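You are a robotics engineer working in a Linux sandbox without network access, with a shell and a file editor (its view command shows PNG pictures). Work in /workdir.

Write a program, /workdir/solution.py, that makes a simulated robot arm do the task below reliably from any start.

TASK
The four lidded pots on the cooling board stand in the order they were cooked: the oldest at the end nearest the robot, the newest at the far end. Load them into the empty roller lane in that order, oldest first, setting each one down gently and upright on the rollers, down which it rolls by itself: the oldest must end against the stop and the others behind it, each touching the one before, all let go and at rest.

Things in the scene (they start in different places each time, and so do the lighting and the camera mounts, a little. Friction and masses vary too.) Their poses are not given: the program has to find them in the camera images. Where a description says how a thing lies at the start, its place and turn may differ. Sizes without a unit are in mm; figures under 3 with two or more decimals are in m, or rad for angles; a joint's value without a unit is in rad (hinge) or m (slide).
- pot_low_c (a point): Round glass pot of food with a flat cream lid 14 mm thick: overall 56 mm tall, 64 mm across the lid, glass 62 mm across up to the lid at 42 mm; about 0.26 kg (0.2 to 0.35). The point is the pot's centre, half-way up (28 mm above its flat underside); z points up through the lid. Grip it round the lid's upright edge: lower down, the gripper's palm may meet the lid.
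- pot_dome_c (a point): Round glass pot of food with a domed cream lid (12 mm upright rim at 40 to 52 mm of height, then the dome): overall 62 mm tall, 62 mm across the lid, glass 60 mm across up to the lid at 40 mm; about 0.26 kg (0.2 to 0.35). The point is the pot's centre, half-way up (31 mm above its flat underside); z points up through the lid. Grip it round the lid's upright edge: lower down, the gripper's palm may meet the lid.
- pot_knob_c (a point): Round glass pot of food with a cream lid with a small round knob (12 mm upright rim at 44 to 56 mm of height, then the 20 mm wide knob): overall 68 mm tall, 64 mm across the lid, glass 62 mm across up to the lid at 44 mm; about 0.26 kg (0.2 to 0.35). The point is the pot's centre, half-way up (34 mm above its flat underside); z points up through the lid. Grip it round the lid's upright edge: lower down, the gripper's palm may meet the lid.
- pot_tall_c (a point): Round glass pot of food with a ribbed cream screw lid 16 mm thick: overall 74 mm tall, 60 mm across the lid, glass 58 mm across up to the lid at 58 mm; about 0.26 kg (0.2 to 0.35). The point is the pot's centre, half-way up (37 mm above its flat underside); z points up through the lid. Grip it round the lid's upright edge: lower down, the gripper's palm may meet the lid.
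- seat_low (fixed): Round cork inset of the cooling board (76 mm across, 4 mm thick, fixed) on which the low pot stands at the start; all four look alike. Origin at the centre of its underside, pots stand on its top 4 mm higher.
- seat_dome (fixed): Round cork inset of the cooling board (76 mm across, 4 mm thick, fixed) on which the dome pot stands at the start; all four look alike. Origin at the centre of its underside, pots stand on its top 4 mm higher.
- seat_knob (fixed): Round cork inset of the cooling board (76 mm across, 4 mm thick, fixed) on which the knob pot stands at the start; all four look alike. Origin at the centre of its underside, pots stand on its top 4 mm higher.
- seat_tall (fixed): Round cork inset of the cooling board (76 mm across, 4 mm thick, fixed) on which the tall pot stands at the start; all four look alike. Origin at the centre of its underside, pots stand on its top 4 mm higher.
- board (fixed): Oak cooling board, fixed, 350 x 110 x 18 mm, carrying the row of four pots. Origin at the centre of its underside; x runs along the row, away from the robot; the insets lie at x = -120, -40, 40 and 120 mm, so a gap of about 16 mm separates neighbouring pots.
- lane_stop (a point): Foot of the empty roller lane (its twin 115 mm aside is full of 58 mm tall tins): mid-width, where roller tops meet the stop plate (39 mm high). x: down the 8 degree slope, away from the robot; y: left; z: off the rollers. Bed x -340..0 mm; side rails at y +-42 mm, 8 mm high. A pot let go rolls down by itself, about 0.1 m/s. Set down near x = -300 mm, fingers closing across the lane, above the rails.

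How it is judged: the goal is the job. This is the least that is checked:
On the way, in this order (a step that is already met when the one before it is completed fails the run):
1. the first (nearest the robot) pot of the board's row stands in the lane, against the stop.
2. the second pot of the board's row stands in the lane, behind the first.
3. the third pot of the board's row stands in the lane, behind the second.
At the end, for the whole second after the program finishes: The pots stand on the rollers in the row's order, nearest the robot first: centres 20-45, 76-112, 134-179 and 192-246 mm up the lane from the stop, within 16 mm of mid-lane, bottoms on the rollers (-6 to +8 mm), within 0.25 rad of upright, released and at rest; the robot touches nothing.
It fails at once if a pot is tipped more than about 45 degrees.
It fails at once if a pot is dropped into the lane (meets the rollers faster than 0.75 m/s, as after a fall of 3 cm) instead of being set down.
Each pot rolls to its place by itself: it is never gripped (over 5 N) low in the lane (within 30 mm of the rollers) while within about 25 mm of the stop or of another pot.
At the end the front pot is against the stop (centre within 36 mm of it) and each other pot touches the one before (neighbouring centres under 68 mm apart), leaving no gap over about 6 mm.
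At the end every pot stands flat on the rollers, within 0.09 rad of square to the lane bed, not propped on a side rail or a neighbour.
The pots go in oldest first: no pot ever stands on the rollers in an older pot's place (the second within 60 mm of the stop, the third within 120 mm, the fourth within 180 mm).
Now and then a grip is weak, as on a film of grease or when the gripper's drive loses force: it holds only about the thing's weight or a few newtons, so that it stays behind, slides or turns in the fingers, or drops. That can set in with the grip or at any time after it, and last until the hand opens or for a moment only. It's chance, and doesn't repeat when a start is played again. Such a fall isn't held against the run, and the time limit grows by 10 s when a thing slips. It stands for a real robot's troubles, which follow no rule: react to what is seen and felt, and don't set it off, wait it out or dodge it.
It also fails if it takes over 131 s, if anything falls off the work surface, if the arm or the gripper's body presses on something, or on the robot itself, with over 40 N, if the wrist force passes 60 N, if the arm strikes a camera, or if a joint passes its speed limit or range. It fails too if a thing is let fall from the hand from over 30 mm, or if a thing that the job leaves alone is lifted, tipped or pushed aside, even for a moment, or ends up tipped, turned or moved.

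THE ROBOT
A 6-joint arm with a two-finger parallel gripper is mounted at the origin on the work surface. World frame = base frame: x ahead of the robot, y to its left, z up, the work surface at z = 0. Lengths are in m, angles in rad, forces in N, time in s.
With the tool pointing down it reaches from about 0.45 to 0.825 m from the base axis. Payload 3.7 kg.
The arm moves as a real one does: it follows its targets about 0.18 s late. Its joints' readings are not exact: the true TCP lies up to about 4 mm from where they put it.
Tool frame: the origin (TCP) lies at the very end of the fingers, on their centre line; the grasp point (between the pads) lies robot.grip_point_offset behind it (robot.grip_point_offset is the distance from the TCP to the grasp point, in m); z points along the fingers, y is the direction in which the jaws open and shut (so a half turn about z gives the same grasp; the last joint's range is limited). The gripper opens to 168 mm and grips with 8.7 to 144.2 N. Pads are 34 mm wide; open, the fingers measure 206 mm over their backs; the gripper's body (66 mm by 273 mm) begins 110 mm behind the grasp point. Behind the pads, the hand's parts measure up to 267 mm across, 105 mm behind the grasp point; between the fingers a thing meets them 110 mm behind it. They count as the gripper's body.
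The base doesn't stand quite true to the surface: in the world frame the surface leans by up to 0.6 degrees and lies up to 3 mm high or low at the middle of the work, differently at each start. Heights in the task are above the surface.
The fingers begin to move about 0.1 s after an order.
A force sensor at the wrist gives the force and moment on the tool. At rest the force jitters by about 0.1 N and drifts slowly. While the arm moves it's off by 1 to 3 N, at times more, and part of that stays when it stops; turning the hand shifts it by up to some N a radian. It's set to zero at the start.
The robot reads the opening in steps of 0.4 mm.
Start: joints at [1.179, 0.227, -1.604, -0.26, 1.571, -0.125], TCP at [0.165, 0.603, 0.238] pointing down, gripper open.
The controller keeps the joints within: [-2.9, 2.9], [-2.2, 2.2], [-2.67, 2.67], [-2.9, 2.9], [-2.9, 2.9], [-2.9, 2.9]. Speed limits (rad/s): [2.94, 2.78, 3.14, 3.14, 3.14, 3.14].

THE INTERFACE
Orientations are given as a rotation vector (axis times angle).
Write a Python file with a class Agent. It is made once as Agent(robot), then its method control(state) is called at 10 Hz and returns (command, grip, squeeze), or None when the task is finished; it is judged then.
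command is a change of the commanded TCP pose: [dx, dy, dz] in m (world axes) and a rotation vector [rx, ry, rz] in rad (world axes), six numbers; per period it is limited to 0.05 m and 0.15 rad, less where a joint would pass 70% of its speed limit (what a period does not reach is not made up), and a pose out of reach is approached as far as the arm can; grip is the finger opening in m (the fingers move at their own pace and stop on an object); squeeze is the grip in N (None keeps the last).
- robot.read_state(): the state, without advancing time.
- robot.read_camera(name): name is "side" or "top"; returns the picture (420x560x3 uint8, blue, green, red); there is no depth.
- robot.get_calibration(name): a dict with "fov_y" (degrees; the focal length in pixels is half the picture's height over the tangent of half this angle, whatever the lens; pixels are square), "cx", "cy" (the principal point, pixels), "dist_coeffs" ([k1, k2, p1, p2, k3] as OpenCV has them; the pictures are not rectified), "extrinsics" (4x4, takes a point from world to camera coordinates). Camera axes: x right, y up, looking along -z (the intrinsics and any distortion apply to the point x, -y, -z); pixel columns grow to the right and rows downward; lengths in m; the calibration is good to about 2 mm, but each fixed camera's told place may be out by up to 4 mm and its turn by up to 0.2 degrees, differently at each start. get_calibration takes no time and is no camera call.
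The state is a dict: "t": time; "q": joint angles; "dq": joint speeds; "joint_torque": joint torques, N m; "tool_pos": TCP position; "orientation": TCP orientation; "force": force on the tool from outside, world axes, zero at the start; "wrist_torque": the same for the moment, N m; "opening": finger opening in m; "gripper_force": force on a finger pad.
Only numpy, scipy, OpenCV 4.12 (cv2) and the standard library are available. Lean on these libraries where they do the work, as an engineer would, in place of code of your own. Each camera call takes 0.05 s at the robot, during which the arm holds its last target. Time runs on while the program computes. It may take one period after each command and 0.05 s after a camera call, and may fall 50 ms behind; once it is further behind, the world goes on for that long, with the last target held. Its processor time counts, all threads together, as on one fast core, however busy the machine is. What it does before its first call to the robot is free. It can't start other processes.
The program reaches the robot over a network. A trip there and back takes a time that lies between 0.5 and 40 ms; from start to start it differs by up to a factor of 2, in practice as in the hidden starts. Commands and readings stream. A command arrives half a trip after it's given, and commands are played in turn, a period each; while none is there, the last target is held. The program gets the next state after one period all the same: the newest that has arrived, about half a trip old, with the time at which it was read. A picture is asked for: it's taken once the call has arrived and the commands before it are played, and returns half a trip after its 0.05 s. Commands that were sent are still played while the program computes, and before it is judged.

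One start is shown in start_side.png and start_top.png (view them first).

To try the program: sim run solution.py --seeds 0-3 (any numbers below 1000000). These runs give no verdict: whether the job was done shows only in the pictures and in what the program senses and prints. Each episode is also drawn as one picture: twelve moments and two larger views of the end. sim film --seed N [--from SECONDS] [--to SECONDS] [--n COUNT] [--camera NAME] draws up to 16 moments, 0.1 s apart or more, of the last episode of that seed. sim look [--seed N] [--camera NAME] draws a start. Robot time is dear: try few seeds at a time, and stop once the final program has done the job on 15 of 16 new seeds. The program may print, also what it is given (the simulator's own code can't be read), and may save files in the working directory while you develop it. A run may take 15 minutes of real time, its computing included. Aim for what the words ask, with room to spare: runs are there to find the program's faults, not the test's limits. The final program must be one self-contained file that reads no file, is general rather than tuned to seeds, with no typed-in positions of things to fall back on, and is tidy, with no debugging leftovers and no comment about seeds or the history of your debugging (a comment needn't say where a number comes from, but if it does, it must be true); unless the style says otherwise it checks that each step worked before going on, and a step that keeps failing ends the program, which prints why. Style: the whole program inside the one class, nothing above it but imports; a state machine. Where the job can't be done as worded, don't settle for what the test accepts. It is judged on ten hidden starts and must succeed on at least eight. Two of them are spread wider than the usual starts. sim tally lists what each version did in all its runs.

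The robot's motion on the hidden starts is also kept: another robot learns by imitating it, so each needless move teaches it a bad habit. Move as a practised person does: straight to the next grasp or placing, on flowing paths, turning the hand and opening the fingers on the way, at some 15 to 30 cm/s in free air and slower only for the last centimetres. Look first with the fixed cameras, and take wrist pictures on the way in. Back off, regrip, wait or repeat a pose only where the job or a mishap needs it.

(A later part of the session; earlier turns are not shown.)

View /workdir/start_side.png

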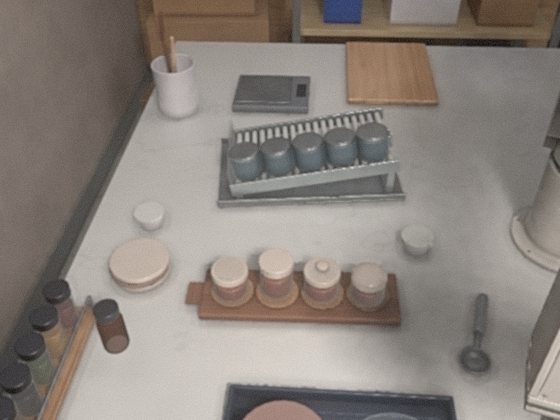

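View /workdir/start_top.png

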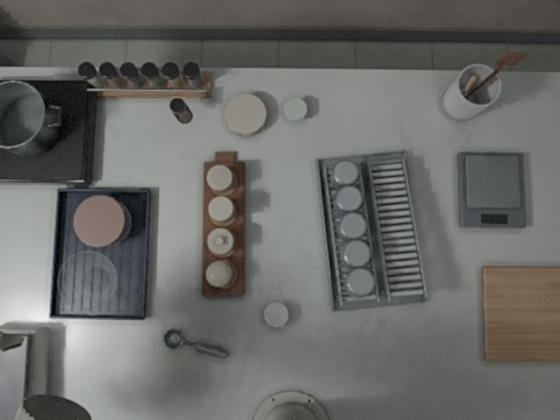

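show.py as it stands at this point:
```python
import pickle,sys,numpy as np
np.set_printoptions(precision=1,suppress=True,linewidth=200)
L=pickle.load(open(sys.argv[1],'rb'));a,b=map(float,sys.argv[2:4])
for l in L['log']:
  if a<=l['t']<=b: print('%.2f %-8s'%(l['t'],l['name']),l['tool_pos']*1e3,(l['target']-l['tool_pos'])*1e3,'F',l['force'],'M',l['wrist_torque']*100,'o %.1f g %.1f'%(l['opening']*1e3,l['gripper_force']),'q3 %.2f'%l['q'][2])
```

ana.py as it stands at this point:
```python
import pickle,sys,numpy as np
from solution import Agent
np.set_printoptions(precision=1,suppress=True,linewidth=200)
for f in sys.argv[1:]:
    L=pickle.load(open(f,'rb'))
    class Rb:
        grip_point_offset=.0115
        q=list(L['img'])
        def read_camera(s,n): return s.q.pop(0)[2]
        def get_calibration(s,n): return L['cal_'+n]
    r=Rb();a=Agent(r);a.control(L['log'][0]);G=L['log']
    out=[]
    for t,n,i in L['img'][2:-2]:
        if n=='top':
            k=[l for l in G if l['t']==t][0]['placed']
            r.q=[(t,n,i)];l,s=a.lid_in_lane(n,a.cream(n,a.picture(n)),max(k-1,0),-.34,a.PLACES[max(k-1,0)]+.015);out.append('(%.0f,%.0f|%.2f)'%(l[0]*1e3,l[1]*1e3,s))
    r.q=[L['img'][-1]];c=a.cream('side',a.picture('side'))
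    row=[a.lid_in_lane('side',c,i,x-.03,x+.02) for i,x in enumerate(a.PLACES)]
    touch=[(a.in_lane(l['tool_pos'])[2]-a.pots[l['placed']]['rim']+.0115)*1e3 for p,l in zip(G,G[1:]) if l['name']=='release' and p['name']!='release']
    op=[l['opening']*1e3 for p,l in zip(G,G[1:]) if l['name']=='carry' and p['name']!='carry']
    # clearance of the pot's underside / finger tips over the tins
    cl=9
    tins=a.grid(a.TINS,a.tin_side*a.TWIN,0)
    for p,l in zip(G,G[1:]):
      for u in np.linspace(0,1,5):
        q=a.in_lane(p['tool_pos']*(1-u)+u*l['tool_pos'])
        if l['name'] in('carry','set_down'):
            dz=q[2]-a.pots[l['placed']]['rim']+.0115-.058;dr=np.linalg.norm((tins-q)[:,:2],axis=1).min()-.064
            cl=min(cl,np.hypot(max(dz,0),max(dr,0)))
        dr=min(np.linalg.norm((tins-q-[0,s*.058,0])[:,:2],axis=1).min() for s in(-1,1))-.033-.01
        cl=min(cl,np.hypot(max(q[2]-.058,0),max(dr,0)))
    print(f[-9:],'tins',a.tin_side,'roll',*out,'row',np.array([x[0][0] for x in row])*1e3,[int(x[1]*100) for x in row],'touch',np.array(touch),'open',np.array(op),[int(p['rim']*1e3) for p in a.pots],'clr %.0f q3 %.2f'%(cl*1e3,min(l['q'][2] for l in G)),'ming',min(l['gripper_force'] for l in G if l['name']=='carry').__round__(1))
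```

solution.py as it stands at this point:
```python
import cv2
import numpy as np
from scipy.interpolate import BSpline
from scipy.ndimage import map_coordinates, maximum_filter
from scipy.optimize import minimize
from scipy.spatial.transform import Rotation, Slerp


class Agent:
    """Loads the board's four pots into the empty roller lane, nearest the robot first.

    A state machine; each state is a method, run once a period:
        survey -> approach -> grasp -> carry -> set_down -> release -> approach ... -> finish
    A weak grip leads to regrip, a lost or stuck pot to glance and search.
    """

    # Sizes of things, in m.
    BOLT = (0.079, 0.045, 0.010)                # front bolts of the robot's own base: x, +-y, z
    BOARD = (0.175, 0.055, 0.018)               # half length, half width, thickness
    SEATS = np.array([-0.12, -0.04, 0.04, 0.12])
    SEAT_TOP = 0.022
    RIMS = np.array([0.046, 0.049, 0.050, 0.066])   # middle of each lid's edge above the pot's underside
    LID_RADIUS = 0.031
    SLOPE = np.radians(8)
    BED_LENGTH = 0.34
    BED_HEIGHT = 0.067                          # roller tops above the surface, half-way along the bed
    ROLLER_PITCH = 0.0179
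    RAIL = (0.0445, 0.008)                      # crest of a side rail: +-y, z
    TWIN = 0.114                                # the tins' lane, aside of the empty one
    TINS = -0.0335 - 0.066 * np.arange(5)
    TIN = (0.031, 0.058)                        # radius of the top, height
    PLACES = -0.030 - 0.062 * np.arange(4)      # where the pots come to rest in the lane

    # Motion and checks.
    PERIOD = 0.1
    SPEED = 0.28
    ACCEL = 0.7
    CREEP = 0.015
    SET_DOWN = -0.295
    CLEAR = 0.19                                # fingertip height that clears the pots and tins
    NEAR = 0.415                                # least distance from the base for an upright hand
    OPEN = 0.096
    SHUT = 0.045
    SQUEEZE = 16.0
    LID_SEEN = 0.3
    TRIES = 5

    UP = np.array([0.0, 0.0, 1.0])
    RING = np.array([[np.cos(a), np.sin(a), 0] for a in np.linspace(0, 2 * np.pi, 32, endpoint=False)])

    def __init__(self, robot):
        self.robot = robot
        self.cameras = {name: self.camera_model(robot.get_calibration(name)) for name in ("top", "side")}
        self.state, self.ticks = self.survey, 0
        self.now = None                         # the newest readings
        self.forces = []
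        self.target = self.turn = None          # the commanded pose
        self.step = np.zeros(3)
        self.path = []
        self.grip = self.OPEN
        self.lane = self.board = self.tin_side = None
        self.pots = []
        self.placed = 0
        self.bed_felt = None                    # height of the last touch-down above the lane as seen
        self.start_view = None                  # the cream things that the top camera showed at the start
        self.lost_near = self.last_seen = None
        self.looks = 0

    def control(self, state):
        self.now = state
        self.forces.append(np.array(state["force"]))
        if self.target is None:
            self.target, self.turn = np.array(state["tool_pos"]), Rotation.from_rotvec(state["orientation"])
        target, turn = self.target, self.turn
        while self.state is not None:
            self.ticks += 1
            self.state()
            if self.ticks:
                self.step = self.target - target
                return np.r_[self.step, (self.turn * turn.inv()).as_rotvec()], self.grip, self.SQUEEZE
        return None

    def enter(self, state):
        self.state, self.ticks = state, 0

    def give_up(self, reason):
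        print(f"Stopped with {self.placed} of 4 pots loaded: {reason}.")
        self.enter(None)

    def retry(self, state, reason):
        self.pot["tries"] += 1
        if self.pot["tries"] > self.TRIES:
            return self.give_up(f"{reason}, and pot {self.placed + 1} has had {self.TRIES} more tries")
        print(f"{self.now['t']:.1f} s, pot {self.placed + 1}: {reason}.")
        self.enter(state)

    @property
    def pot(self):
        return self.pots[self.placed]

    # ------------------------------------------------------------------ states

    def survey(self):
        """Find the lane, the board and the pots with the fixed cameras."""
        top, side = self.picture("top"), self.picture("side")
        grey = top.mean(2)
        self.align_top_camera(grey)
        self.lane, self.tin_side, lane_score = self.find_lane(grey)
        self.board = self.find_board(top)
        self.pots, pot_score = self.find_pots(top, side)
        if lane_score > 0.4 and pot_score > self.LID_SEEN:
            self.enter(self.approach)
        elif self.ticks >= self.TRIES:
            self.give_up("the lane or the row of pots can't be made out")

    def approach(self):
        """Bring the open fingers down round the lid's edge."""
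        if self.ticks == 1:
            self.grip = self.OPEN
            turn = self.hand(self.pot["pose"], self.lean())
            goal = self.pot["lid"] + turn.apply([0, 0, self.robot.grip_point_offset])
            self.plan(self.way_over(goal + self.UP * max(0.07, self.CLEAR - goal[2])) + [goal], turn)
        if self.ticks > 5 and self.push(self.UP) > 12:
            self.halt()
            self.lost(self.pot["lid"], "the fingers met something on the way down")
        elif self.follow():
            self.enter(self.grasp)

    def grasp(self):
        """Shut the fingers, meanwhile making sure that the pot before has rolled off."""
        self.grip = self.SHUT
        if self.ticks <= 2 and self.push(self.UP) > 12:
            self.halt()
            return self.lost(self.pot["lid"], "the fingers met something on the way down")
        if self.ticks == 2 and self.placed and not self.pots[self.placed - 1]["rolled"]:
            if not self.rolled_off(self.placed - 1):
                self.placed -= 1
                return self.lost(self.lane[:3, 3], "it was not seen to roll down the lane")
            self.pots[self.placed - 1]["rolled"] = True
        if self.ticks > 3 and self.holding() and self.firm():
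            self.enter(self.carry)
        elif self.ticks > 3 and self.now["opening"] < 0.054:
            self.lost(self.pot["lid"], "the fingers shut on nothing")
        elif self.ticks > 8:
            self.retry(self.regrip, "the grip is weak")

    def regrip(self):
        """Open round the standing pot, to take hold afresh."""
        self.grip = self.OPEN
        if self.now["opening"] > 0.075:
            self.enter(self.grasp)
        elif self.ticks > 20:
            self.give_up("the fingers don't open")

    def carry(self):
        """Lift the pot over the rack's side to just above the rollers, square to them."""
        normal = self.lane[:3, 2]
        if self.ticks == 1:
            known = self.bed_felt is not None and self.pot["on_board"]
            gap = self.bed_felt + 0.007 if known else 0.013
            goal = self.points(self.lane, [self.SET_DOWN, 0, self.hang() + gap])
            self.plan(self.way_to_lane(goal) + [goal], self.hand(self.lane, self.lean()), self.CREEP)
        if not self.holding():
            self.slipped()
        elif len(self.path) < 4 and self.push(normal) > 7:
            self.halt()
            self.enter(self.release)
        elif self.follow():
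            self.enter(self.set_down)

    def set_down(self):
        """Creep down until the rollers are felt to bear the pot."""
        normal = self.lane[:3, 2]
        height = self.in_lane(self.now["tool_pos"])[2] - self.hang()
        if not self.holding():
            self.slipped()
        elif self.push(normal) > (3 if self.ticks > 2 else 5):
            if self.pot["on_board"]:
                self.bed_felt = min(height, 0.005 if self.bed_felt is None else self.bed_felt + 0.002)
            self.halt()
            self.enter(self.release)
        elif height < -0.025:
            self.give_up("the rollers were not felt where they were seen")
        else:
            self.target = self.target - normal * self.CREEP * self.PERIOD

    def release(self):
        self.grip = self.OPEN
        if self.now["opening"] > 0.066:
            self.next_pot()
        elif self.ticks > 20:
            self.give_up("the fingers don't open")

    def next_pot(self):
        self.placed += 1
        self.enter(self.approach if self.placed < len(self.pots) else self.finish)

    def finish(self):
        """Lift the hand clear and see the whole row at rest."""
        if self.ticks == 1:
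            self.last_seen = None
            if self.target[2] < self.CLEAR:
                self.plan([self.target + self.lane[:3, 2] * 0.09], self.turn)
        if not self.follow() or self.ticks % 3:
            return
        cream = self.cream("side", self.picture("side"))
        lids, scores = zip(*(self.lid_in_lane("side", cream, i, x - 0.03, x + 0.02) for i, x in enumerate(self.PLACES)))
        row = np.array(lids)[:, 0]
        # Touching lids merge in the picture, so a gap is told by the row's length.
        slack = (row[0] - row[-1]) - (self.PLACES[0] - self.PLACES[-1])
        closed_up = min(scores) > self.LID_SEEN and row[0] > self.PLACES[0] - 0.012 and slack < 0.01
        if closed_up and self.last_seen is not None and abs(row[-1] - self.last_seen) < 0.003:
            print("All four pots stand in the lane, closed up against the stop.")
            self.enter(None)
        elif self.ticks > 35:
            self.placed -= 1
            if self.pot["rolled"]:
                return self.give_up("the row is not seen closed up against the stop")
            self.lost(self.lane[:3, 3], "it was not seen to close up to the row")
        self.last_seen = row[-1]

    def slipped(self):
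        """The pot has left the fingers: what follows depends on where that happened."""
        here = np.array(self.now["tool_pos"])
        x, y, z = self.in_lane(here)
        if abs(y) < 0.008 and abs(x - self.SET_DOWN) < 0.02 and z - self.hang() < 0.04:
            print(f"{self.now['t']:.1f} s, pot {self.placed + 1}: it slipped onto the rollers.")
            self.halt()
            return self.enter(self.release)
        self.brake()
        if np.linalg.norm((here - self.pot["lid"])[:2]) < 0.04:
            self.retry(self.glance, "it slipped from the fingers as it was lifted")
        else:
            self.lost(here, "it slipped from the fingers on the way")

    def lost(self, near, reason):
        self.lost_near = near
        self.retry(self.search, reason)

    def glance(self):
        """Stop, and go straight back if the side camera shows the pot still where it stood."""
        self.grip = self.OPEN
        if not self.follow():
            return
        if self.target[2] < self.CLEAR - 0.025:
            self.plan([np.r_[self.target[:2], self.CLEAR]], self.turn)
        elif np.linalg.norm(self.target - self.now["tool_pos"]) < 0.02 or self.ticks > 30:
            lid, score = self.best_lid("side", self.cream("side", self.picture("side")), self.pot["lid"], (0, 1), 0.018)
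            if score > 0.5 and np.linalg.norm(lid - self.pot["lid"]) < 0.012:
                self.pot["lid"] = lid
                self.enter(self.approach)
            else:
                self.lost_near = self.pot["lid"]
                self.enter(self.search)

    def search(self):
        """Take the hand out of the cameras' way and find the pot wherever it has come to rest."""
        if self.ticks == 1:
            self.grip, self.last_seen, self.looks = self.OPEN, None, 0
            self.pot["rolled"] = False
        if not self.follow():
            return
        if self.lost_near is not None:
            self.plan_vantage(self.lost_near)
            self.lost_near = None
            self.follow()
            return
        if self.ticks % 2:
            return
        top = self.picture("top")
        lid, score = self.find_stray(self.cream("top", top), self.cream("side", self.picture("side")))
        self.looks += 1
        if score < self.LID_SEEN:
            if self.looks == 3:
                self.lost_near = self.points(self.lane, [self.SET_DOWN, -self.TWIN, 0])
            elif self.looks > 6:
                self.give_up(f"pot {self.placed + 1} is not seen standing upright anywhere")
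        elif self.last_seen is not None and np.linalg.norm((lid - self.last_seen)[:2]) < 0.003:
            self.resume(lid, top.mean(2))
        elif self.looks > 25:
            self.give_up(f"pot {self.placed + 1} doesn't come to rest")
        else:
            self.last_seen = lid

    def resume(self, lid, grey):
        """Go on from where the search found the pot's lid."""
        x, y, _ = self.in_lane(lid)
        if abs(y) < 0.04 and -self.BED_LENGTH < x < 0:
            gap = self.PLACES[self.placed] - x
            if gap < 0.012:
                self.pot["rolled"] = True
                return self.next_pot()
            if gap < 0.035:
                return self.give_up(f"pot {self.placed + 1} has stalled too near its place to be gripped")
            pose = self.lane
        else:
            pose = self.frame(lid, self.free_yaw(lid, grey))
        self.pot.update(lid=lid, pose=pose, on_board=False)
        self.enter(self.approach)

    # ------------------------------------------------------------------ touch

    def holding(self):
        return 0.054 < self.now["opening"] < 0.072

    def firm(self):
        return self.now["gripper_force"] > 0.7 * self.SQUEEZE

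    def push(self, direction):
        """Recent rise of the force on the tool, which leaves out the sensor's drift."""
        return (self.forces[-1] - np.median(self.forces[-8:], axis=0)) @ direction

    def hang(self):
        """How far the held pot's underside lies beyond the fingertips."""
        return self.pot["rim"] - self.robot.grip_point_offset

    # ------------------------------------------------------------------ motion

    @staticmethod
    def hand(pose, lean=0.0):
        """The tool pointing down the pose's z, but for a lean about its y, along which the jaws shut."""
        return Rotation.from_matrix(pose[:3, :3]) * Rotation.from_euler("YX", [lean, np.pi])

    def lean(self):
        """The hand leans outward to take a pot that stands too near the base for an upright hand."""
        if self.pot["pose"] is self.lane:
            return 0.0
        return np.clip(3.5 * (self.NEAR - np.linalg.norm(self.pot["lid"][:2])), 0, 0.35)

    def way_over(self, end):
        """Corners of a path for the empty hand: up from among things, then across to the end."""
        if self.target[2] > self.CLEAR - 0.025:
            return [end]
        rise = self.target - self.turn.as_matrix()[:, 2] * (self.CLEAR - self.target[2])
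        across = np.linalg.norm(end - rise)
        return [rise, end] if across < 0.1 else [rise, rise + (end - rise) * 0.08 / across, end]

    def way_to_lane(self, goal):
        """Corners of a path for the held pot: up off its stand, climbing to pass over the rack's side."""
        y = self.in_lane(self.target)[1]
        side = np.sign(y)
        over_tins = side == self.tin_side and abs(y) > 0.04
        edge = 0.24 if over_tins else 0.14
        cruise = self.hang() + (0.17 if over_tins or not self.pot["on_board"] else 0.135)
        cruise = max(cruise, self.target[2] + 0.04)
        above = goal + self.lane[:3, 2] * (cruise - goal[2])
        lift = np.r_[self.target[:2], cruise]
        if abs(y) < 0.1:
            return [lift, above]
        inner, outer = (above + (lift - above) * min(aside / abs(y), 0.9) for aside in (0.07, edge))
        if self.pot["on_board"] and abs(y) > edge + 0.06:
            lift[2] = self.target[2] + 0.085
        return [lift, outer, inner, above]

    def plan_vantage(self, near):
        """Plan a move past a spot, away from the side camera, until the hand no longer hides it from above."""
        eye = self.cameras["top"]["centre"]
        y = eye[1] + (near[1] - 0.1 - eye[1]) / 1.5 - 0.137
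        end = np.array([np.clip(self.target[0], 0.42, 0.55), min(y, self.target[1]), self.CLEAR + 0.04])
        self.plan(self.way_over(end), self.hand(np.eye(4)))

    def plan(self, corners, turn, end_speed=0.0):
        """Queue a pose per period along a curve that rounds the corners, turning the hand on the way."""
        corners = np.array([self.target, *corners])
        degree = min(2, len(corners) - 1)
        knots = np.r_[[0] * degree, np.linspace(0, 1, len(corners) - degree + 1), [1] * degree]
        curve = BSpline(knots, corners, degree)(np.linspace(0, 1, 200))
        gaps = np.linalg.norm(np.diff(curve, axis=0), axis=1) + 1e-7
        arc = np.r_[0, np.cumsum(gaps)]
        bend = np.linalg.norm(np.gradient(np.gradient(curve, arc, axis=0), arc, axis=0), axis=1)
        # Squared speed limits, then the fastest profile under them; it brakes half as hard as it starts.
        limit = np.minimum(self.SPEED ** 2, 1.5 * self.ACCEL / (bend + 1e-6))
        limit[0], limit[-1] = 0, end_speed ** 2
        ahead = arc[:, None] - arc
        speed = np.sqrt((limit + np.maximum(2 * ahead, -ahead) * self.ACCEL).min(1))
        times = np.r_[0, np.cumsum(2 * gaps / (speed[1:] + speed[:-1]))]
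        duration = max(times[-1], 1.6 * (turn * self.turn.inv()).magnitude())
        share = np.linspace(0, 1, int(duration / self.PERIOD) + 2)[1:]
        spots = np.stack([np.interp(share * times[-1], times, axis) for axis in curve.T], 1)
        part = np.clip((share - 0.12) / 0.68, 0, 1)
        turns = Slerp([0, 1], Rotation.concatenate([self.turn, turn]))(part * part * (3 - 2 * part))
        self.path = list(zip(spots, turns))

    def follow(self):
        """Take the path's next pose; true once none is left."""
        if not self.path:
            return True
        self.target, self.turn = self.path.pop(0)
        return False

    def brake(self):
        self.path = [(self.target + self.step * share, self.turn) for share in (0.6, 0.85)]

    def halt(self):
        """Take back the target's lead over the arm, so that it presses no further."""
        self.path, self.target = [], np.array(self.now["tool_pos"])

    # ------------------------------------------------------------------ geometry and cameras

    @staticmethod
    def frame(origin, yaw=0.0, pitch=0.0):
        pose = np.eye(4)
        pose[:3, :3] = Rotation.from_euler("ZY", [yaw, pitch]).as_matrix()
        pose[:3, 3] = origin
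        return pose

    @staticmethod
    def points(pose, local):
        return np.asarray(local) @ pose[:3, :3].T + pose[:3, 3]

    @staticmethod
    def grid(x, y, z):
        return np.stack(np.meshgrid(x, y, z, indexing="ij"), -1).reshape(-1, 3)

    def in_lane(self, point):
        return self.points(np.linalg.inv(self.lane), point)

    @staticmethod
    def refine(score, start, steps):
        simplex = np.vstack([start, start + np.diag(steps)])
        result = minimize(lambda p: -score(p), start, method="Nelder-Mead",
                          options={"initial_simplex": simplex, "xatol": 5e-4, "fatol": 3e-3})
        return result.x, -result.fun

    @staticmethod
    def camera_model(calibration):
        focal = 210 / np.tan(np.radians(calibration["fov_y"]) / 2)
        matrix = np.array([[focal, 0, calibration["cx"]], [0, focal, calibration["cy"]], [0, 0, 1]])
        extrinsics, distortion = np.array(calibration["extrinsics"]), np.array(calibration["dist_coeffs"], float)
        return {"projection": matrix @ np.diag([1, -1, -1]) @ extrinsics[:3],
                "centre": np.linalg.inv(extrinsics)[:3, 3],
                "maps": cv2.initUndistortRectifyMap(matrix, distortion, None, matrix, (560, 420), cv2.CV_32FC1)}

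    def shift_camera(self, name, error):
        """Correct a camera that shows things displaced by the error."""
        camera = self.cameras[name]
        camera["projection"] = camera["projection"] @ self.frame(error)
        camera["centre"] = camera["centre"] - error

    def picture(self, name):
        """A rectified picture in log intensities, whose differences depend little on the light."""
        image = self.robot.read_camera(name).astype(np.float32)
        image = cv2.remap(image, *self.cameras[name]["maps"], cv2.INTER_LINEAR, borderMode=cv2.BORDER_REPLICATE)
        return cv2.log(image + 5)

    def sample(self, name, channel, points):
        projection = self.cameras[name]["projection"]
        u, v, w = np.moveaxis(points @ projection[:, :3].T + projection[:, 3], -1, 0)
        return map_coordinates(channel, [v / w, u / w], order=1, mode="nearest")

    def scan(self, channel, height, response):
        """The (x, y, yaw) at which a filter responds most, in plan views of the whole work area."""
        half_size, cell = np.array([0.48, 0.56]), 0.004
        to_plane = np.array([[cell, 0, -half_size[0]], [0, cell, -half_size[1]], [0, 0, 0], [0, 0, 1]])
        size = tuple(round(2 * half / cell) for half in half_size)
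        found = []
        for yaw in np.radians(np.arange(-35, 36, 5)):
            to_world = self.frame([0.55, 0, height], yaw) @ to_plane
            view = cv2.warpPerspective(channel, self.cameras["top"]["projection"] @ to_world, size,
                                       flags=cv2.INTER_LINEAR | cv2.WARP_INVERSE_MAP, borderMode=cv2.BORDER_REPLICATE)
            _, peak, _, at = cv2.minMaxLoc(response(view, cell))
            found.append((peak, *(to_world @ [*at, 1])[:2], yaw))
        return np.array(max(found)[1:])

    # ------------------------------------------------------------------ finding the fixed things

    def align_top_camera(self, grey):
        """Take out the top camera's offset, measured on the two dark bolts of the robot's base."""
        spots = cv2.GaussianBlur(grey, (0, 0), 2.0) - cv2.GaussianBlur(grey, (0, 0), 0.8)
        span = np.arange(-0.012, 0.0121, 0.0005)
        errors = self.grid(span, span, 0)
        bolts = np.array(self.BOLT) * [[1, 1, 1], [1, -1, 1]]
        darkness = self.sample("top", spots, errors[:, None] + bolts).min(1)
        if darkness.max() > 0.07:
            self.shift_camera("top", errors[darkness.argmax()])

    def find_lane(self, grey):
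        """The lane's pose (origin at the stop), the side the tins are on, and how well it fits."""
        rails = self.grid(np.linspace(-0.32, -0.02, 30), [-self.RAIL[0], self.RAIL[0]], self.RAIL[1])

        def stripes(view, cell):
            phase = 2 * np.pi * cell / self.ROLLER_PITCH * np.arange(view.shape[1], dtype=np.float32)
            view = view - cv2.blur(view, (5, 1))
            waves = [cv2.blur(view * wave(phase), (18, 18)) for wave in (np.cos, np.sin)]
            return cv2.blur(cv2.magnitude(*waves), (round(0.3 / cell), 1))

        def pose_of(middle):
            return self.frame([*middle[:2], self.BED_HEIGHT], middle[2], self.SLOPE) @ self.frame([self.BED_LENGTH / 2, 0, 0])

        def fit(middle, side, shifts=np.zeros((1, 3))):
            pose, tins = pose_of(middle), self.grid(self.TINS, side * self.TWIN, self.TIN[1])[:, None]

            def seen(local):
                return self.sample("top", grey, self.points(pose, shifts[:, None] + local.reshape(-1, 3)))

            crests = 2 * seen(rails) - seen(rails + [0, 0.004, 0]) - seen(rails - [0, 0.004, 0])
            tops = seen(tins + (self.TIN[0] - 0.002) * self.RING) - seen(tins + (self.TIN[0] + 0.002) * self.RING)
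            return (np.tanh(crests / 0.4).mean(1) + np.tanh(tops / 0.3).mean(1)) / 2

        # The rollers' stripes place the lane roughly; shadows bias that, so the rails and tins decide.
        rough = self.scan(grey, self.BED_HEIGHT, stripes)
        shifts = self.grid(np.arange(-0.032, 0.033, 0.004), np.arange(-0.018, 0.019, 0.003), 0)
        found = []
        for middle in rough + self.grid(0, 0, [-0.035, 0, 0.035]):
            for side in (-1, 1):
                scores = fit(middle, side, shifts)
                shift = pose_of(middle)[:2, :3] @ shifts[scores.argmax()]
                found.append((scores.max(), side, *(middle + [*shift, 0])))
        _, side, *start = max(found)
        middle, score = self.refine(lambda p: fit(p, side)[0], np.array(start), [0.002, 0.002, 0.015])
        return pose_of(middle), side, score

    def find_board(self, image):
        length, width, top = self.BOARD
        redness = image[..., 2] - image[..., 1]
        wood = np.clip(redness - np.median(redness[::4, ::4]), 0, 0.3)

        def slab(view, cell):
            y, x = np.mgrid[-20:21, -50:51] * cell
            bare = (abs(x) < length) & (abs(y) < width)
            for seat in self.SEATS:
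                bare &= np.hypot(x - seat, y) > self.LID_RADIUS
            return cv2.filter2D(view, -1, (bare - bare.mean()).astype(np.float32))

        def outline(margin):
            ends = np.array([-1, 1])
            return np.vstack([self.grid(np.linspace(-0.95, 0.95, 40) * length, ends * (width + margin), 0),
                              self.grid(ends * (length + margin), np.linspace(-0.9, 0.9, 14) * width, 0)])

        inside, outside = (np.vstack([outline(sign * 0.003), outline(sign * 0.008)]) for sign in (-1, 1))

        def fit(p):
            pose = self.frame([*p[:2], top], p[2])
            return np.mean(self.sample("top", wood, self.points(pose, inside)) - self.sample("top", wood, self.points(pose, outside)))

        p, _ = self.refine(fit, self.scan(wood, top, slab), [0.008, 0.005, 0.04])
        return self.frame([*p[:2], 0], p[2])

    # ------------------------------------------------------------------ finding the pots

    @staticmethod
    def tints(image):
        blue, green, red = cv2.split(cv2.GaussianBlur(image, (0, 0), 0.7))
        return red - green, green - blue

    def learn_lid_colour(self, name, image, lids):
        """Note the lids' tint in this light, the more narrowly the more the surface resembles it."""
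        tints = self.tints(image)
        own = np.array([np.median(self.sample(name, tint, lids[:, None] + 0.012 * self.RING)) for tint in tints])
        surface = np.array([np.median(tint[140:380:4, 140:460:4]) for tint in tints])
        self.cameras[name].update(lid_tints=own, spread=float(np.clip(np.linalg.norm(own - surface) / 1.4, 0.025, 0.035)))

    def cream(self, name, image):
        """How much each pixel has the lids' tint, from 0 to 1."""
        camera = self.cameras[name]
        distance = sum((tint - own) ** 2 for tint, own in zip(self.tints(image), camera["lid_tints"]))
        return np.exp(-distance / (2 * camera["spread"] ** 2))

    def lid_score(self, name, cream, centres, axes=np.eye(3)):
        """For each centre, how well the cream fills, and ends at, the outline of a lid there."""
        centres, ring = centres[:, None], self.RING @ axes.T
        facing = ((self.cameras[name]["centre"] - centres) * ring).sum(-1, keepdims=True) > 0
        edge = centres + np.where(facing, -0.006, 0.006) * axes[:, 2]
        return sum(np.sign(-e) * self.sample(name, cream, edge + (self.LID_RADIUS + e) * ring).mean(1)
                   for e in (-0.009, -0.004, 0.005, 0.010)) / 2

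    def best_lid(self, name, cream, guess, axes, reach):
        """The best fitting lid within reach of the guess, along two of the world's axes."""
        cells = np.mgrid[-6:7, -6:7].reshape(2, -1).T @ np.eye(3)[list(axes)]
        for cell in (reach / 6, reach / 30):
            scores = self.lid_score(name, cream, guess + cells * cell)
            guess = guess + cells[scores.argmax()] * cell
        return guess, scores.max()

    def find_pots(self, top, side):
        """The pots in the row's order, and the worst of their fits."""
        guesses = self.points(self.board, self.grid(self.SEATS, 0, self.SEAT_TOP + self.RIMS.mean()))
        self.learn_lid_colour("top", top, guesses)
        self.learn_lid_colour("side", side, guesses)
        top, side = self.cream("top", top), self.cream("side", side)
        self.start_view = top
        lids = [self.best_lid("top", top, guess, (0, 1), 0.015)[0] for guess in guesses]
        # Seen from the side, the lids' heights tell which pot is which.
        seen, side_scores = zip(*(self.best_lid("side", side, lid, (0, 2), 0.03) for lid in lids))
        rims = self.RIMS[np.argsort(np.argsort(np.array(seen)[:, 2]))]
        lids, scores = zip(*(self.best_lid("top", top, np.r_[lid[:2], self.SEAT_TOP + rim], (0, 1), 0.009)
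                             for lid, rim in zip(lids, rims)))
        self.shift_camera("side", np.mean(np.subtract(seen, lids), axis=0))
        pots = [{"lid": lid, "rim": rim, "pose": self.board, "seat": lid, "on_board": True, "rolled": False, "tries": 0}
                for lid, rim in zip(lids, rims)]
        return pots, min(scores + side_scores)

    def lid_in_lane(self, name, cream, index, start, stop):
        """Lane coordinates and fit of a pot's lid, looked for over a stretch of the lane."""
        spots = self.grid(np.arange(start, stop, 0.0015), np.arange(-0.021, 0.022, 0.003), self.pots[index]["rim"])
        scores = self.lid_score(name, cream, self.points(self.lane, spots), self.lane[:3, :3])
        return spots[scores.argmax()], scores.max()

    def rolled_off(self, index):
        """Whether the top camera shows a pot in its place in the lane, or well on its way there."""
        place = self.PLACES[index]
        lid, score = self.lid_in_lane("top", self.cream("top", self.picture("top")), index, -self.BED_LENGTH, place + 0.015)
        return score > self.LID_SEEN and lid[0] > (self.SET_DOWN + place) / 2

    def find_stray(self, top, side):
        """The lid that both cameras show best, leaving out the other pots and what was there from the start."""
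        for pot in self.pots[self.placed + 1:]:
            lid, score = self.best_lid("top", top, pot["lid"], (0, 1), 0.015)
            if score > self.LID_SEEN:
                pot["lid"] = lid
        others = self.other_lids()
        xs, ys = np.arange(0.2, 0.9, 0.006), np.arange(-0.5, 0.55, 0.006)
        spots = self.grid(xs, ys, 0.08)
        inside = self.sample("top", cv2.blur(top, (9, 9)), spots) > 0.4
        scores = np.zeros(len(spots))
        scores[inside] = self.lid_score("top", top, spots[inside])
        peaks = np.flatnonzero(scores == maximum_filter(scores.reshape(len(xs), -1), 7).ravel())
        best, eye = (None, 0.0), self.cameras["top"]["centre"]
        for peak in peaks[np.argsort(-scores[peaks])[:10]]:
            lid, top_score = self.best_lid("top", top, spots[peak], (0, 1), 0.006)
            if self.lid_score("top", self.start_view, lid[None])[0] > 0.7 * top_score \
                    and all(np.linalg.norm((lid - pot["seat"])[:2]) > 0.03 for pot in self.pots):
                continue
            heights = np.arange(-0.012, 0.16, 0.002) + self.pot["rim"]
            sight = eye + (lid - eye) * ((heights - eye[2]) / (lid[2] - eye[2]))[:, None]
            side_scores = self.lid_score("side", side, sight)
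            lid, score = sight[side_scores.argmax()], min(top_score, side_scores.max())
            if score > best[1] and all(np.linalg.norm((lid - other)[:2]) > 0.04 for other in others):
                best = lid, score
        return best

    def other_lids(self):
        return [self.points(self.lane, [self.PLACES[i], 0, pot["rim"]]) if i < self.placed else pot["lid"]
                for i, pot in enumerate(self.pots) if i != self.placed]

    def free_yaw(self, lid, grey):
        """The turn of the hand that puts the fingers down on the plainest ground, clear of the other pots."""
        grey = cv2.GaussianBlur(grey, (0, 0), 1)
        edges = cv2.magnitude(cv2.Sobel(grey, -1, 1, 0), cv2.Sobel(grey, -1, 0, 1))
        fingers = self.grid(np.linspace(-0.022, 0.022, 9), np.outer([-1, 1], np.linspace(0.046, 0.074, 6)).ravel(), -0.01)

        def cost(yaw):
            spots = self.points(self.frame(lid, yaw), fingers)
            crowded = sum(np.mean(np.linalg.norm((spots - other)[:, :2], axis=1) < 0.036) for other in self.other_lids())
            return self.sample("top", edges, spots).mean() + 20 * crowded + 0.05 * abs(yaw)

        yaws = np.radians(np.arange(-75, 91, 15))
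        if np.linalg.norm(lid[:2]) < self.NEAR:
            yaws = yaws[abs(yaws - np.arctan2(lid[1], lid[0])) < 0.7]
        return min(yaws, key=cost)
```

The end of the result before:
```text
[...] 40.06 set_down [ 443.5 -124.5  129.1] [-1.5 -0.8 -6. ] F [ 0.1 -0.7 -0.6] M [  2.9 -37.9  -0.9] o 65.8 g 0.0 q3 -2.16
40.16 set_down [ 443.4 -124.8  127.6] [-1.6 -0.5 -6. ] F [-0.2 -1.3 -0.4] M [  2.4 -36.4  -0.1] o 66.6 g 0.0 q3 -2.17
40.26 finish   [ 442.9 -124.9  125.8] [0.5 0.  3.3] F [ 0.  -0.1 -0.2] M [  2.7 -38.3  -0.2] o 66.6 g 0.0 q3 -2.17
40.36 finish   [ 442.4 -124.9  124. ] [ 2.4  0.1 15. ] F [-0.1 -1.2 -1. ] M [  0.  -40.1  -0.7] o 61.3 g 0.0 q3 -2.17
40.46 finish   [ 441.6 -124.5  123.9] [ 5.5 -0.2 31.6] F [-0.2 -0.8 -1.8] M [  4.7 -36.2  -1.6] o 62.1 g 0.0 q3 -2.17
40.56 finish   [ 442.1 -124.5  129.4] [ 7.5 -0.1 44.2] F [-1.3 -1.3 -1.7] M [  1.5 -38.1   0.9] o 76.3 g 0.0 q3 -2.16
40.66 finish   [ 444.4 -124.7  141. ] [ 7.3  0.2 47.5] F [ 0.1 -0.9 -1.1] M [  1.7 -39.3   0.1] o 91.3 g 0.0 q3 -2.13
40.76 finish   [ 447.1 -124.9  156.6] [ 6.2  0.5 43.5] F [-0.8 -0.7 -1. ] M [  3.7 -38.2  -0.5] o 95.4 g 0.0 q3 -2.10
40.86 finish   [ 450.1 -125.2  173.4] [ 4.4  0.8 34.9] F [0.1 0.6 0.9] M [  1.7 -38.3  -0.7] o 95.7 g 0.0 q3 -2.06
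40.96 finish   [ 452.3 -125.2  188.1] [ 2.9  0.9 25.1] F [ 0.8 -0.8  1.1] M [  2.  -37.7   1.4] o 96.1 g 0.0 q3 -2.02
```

```bash
cd /workdir; python3 - <<'E'
s=open('solution.py').read()
def rep(a,b):
    global s
    assert s.count(a)==1,(s.count(a),a)
    s=s.replace(a,b)
rep("gap = self.bed_felt + 0.007 if known else 0.013","gap = self.bed_felt + 0.005 if known else 0.012")
rep('''        elif self.push(normal) > (3 if self.ticks > 2 else 5):''','''        elif self.push(normal, self.ticks + 4) > (3 if self.ticks > 2 else 5):''')
rep('''        elif height < -0.025:
            self.give_up("the rollers were not felt where they were seen")
''','''        elif height < -0.014:
            print(f"{self.now['t']:.1f} s, pot {self.placed + 1}: it slides up in the fingers, so it stands on the rollers.")
            self.halt()
            self.enter(self.release)
''')
rep('''    def push(self, direction):
        """Recent rise of the force on the tool, which leaves out the sensor's drift."""
        return (self.forces[-1] - np.median(self.forces[-8:], axis=0)) @ direction''','''    def push(self, direction, periods=8):
        """Rise of the force on the tool over its recent level, which leaves out the sensor's drift."""
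        return (self.forces[-1] - np.median(self.forces[-periods:], axis=0)) @ direction''')
rep("(0.17 if over_tins","(0.175 if over_tins")
rep('''        if self.ticks == 1:
            self.last_seen = None
            if self.target[2]''','''        if self.ticks == 1:
            self.last_seen, self.looks = None, 0
            if self.target[2]''')
rep('''        if closed_up and self.last_seen is not None and abs(row[-1] - self.last_seen) < 0.003:
''','''        still = closed_up and self.last_seen is not None and abs(row[-1] - self.last_seen) < 0.004
        self.looks = self.looks + 1 if still else 0
        if self.looks == 2:
''')
rep("elif self.ticks > 35:\n","elif not still and self.ticks > 35:\n")
open('solution.py','w').write(s)
s=open('ana.py').read()
s=s.replace("cl=min(cl,np.hypot(max(dz,0),max(dr,0)))","cp=min(cp,np.hypot(max(dz,0),max(dr,0)))").replace("cl=9","cl=cp=9").replace("'clr %.0f q3 %.2f'%(cl*1e3,","'clr %.0f %.0f q3 %.2f'%(cl*1e3,cp*1e3,")
open('ana.py','w').write(s)
E
mk(){ (cat solution.py; echo "INJ=$1"; cat wrap.txt) > $2; }
mv logs/* old/
mk "{(0,0):0.85,(2,0):1.0,(3,0):0.2}" dev.py; sim run dev.py --seeds 18-19 | grep -v printed; python3 ana.py logs/*
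```

```text
seed 18: ran (11.63 s, 0.18 s of it while the program computed)
  peaks (forces smoothed over 0.04 s; joint_speed as a share of its limit): {'wrist_N': 10.86, 'joint_speed': 0.37}
    4.8 s, pot 1: it slipped from the fingers on the way.
    Stopped with 0 of 4 pots loaded: pot 1 is not seen standing upright anywhere.
    /workdir/logs/1799225238_23763.pkl approach@0.0 grasp@2.9 carry@3.4 search@4.8 None@10.0
seed 19: ran (45.65 s, 0.78 s of it while the program computed)
  peaks (forces smoothed over 0.04 s; joint_speed as a share of its limit): {'wrist_N': 23.78, 'joint_speed': 0.37}
    3.7 s, pot 1: it slipped from the fingers as it was lifted.
    20.9 s, pot 3: it slipped from the fingers on the way.
    33.0 s, pot 4: it slipped from the fingers on the way.
    All four pots stand in the lane, closed up against the stop.
    /workdir/logs/1799225238_23765.pkl approach@0.0 grasp@2.8 carry@3.2 glance@3.7 approach@4.7 grasp@6.0 carry@6.4 set_down@8.7 release@9.9 approach@10.1 grasp@12.6 carry@13.1 set_down@15.4 release@16.1 approach@16.4 grasp@18.8 carry@19.3 search@20.9 approach@22.7 grasp@24.9 carry@25.3 set_down@27.8 release@28.9 approach@29.1 grasp@31.7 carry@32.2 search@33.0 approach@35.3 grasp@37.7 carry@38.2 set_down@40.8 release@41.9 finish@42.2 None@44.1
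seed 18 drawn, picture: /workdir/pics/film_37_18.png
seed 19 drawn, picture: /workdir/pics/film_37_19.png
2 run
23763.pkl tins 1 roll (-296,-0|0.16) (-294,-3|0.18) (-292,-3|0.17) (-187,12|0.07) (-49,15|0.08) (-47,9|0.08) (-47,12|0.07) row [ -57.   -77.  -134.5 -232.5] [2, 4, 2, 1] touch [] open [61.7] [46, 66, 49, 50] clr 61 83 q3 -2.55 ming 0.0
23765.pkl tins -1 roll (-26,-0|0.75) (-89,3|0.64) (-89,3|0.65) (-89,3|0.63) (-151,3|0.74) (-215,-9|0.14) (-215,-15|0.16) row [ -27.   -89.  -146.5 -211.5] [55, 46, 47, 54] touch [-1.5 -1.7 -0.5 -0.3] open [63.6 63.6 59.5 63.6 63.6 61.7 61.7] [49, 66, 50, 46] clr 13 50 q3 -2.49 ming 0.0
```

View /workdir/pics/film_37_18.png

View /workdir/pics/film_37_19.png

```bash
cd /workdir; python3 show.py logs/*23765.pkl 2.7 4.2; python3 show.py logs/*23765.pkl 32.1 33.3
```

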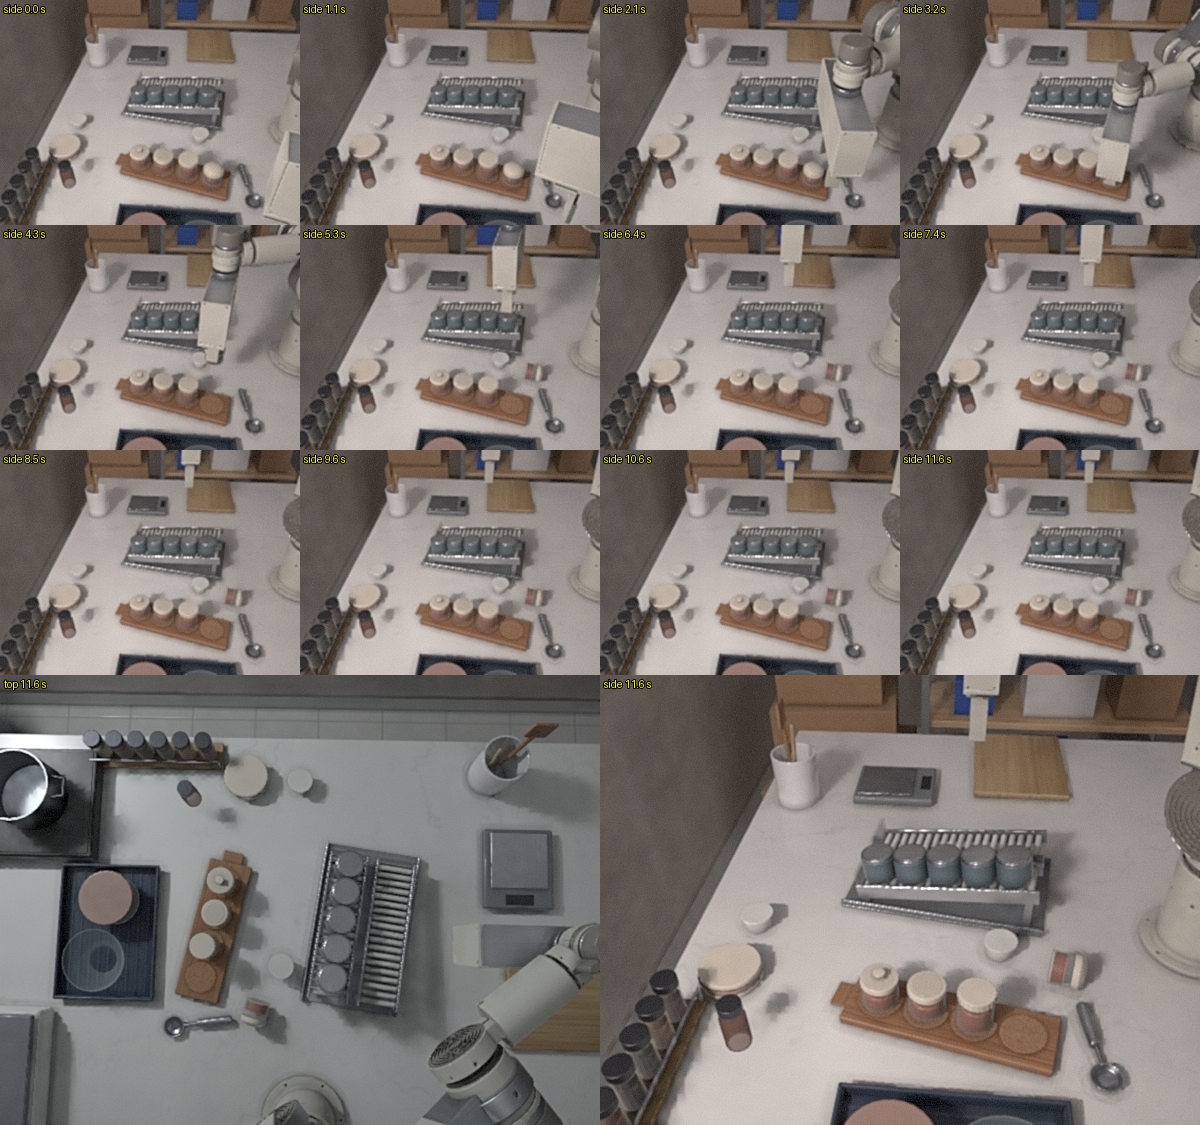

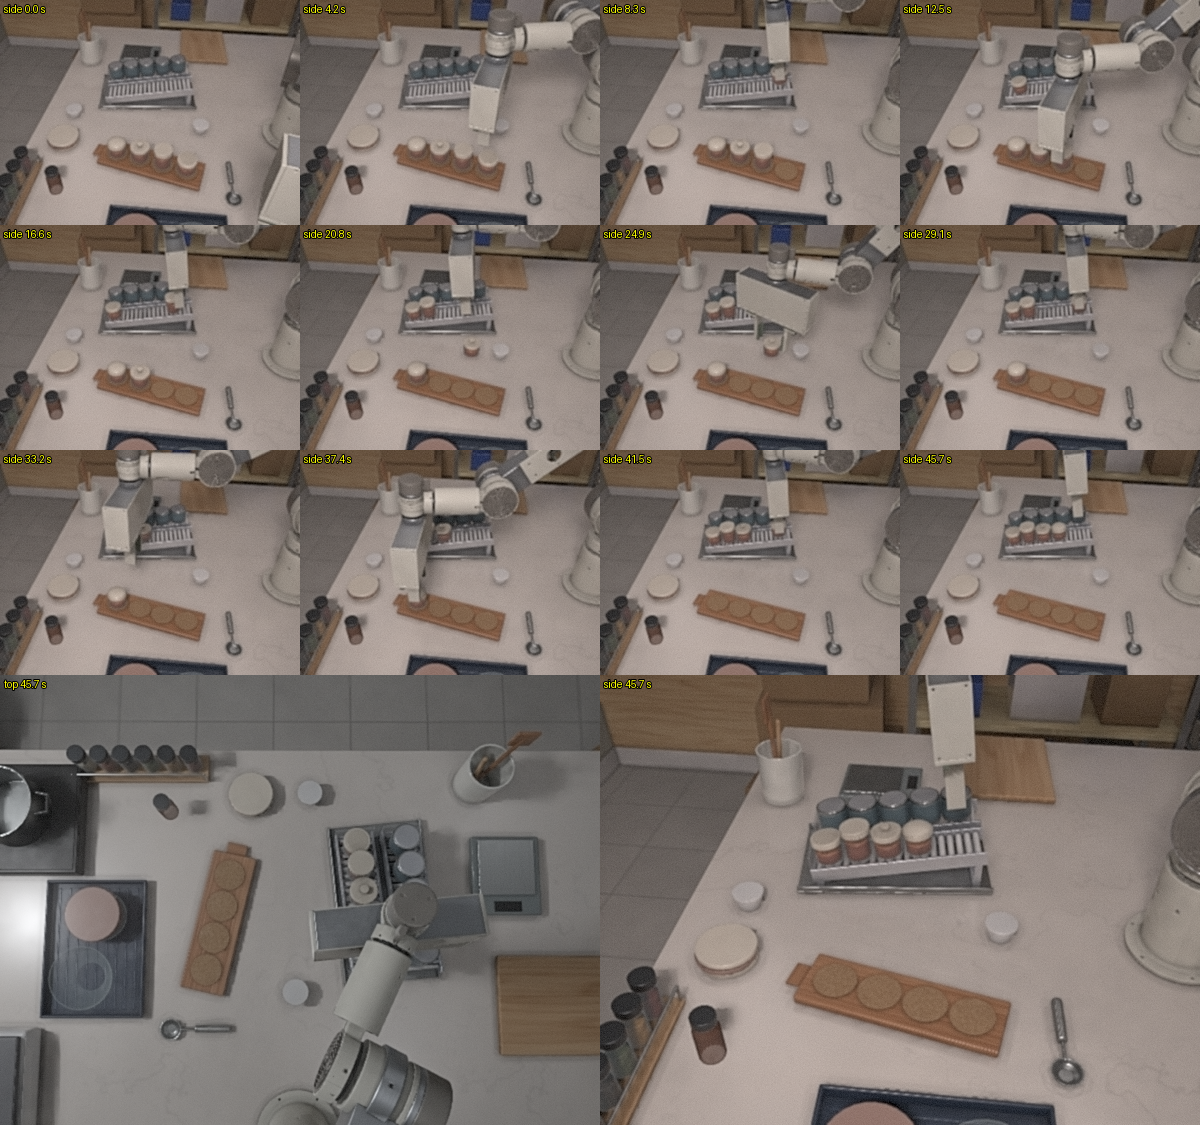

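```text
2.74 approach [386.8 225.   77.1] [  0.9  -2.3 -17.6] F [ 1.5 -0.6 -1.3] M [-4.7 -2.8  0.1] o 96.1 g 0.0 q3 -2.45
2.84 grasp    [387.3 223.4  68.7] [ 0.5 -0.7 -9.2] F [ 0.8 -0.9 -0.9] M [-3.  -1.8  0.2] o 96.1 g 0.0 q3 -2.46
2.94 grasp    [387.4 222.9  63.5] [ 0.3 -0.2 -4. ] F [ 0.4 -0.7 -0.8] M [-1.8  1.4 -0.9] o 96.1 g 0.0 q3 -2.46
3.04 grasp    [387.7 223.   61.5] [-0.  -0.3 -2. ] F [ 1.  -0.1 -0.4] M [ 0.2  0.9 -1.2] o 91.6 g 0.0 q3 -2.46
3.14 grasp    [388.3 223.2  61.3] [-0.5 -0.5 -1.8] F [ 0.7 -0.2 -0.3] M [-0.8 -0.4 -0.7] o 77.8 g 0.0 q3 -2.46
3.24 carry    [388.6 223.1  61.3] [-0.9 -0.5  1.6] F [-0.2  1.8  0.6] M [30.3 10.   0.2] o 63.6 g 16.1 q3 -2.46
3.34 carry    [388.7 223.2  61.2] [-0.9 -1.2 11.4] F [-4.  -1.2  9.9] M [-46.2 127.6  -2.6] o 63.6 g 16.0 q3 -2.46
3.44 carry    [388.  222.9  61.1] [ 0.2 -4.5 27.5] F [1.7 0.7 0.9] M [ 25.2 -39.9  -0.2] o 63.6 g 14.1 q3 -2.46
3.54 carry    [385.7 222.1  62.9] [  3.7 -13.6  46.2] F [ 0.1  0.9 -2.9] M [21.6 -1.7 -0.3] o 63.6 g 13.5 q3 -2.46
3.64 carry    [385.5 221.   71.9] [  6.  -31.2  56.4] F [ 0.   1.9 -2.6] M [29.6 -3.2 -0.3] o 63.2 g 13.5 q3 -2.45
3.74 glance   [386.5 217.   87.2] [  6.2 -38.5  52.7] F [-0.7  1.  -1.7] M [17.   0.5  0. ] o 48.2 g 0.0 q3 -2.44
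3.84 glance   [388.9 207.1 106.6] [  4.4 -33.3  38.1] F [ 0.8  1.6 -2.7] M [12.7  1.2  0.2] o 45.3 g 0.0 q3 -2.42
3.94 glance   [392.6 193.5 125.9] [  0.7 -19.6  18.8] F [-0.5 -0.5  0.4] M [-8.5 -5.3 -1. ] o 49.4 g 0.0 q3 -2.40
4.04 glance   [394.8 182.5 139.2] [-1.5 -8.6  8.3] F [ 0.5 -1.4  0.5] M [-15.7  -2.9  -0.1] o 63.2 g 0.0 q3 -2.39
4.14 glance   [395.1 176.7 144.8] [-1.8 -2.9 11. ] F [ 0.2 -1.7  1. ] M [-13.3  -4.7  -0.9] o 78.5 g 0.0 q3 -2.38
32.11 grasp    [620.1 174.5  58.3] [-0.7 -0.2 -1.8] F [ 0.1 -0.6  0.3] M [-6.3 12.6 -3.4] o 63.6 g 0.2 q3 -1.79
32.21 carry    [620.2 174.4  58.3] [-0.9 -0.2  1.6] F [-2.7 -1.6  6. ] M [-48.3 100.4  -3.3] o 61.7 g 16.0 q3 -1.79
32.31 carry    [620.2 174.4  58.2] [-1.3 -0.9 11.7] F [-3.1 -1.5  7.1] M [-45.1 108.2  -3. ] o 61.7 g 16.0 q3 -1.79
32.41 carry    [620.  174.4  58.3] [-2.6 -3.6 28.1] F [ 2.2 -0.3  1.2] M [  7.3 -47.9  -0.3] o 61.7 g 16.0 q3 -1.79
32.51 carry    [617.5 174.   59.8] [ -4.7 -11.6  48. ] F [-0.4 -0.3 -2.5] M [-1.1  4.1  1.4] o 63.6 g 0.0 q3 -1.79
32.61 carry    [616.6 173.6  69.4] [-12.8 -27.2  58.5] F [ 0.2 -0.6 -1.2] M [ 8.8 -2.4  0.5] o 64.7 g 0.0 q3 -1.79
32.71 carry    [615.3 170.4  85.9] [-22.9 -44.7  55.9] F [ 0.9 -0.2 -2.3] M [15.9 -9.8 -1.2] o 64.7 g 0.0 q3 -1.78
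32.81 carry    [611.9 162.1 106.6] [-32.1 -59.1  43.9] F [-0.2  2.   0.1] M [ 19.3 -12.3  -0.5] o 64.7 g 0.0 q3 -1.79
32.91 carry    [604.9 147.4 126.5] [-38.2 -67.9  28.9] F [0.8 1.7 0.9] M [14.1 -8.1 -1.3] o 60.6 g 0.0 q3 -1.80
33.01 search   [594.9 127.8 141.7] [-36.1 -62.5  16.7] F [ 1.8  0.9 -0.9] M [ 8.3 -7.   0.3] o 48.2 g 0.0 q3 -1.83
33.11 search   [583.  105.7 151.6] [-27.4 -46.2   8. ] F [1.5 1.8 1. ] M [-3.1 -2.5  0.5] o 45.3 g 0.0 q3 -1.85
33.21 search   [571.9  84.9 157.9] [-16.2 -25.6   4.9] F [-0.4 -1.8 -0.3] M [-19.   -1.1   0.5] o 49.4 g 0.0 q3 -1.89
```

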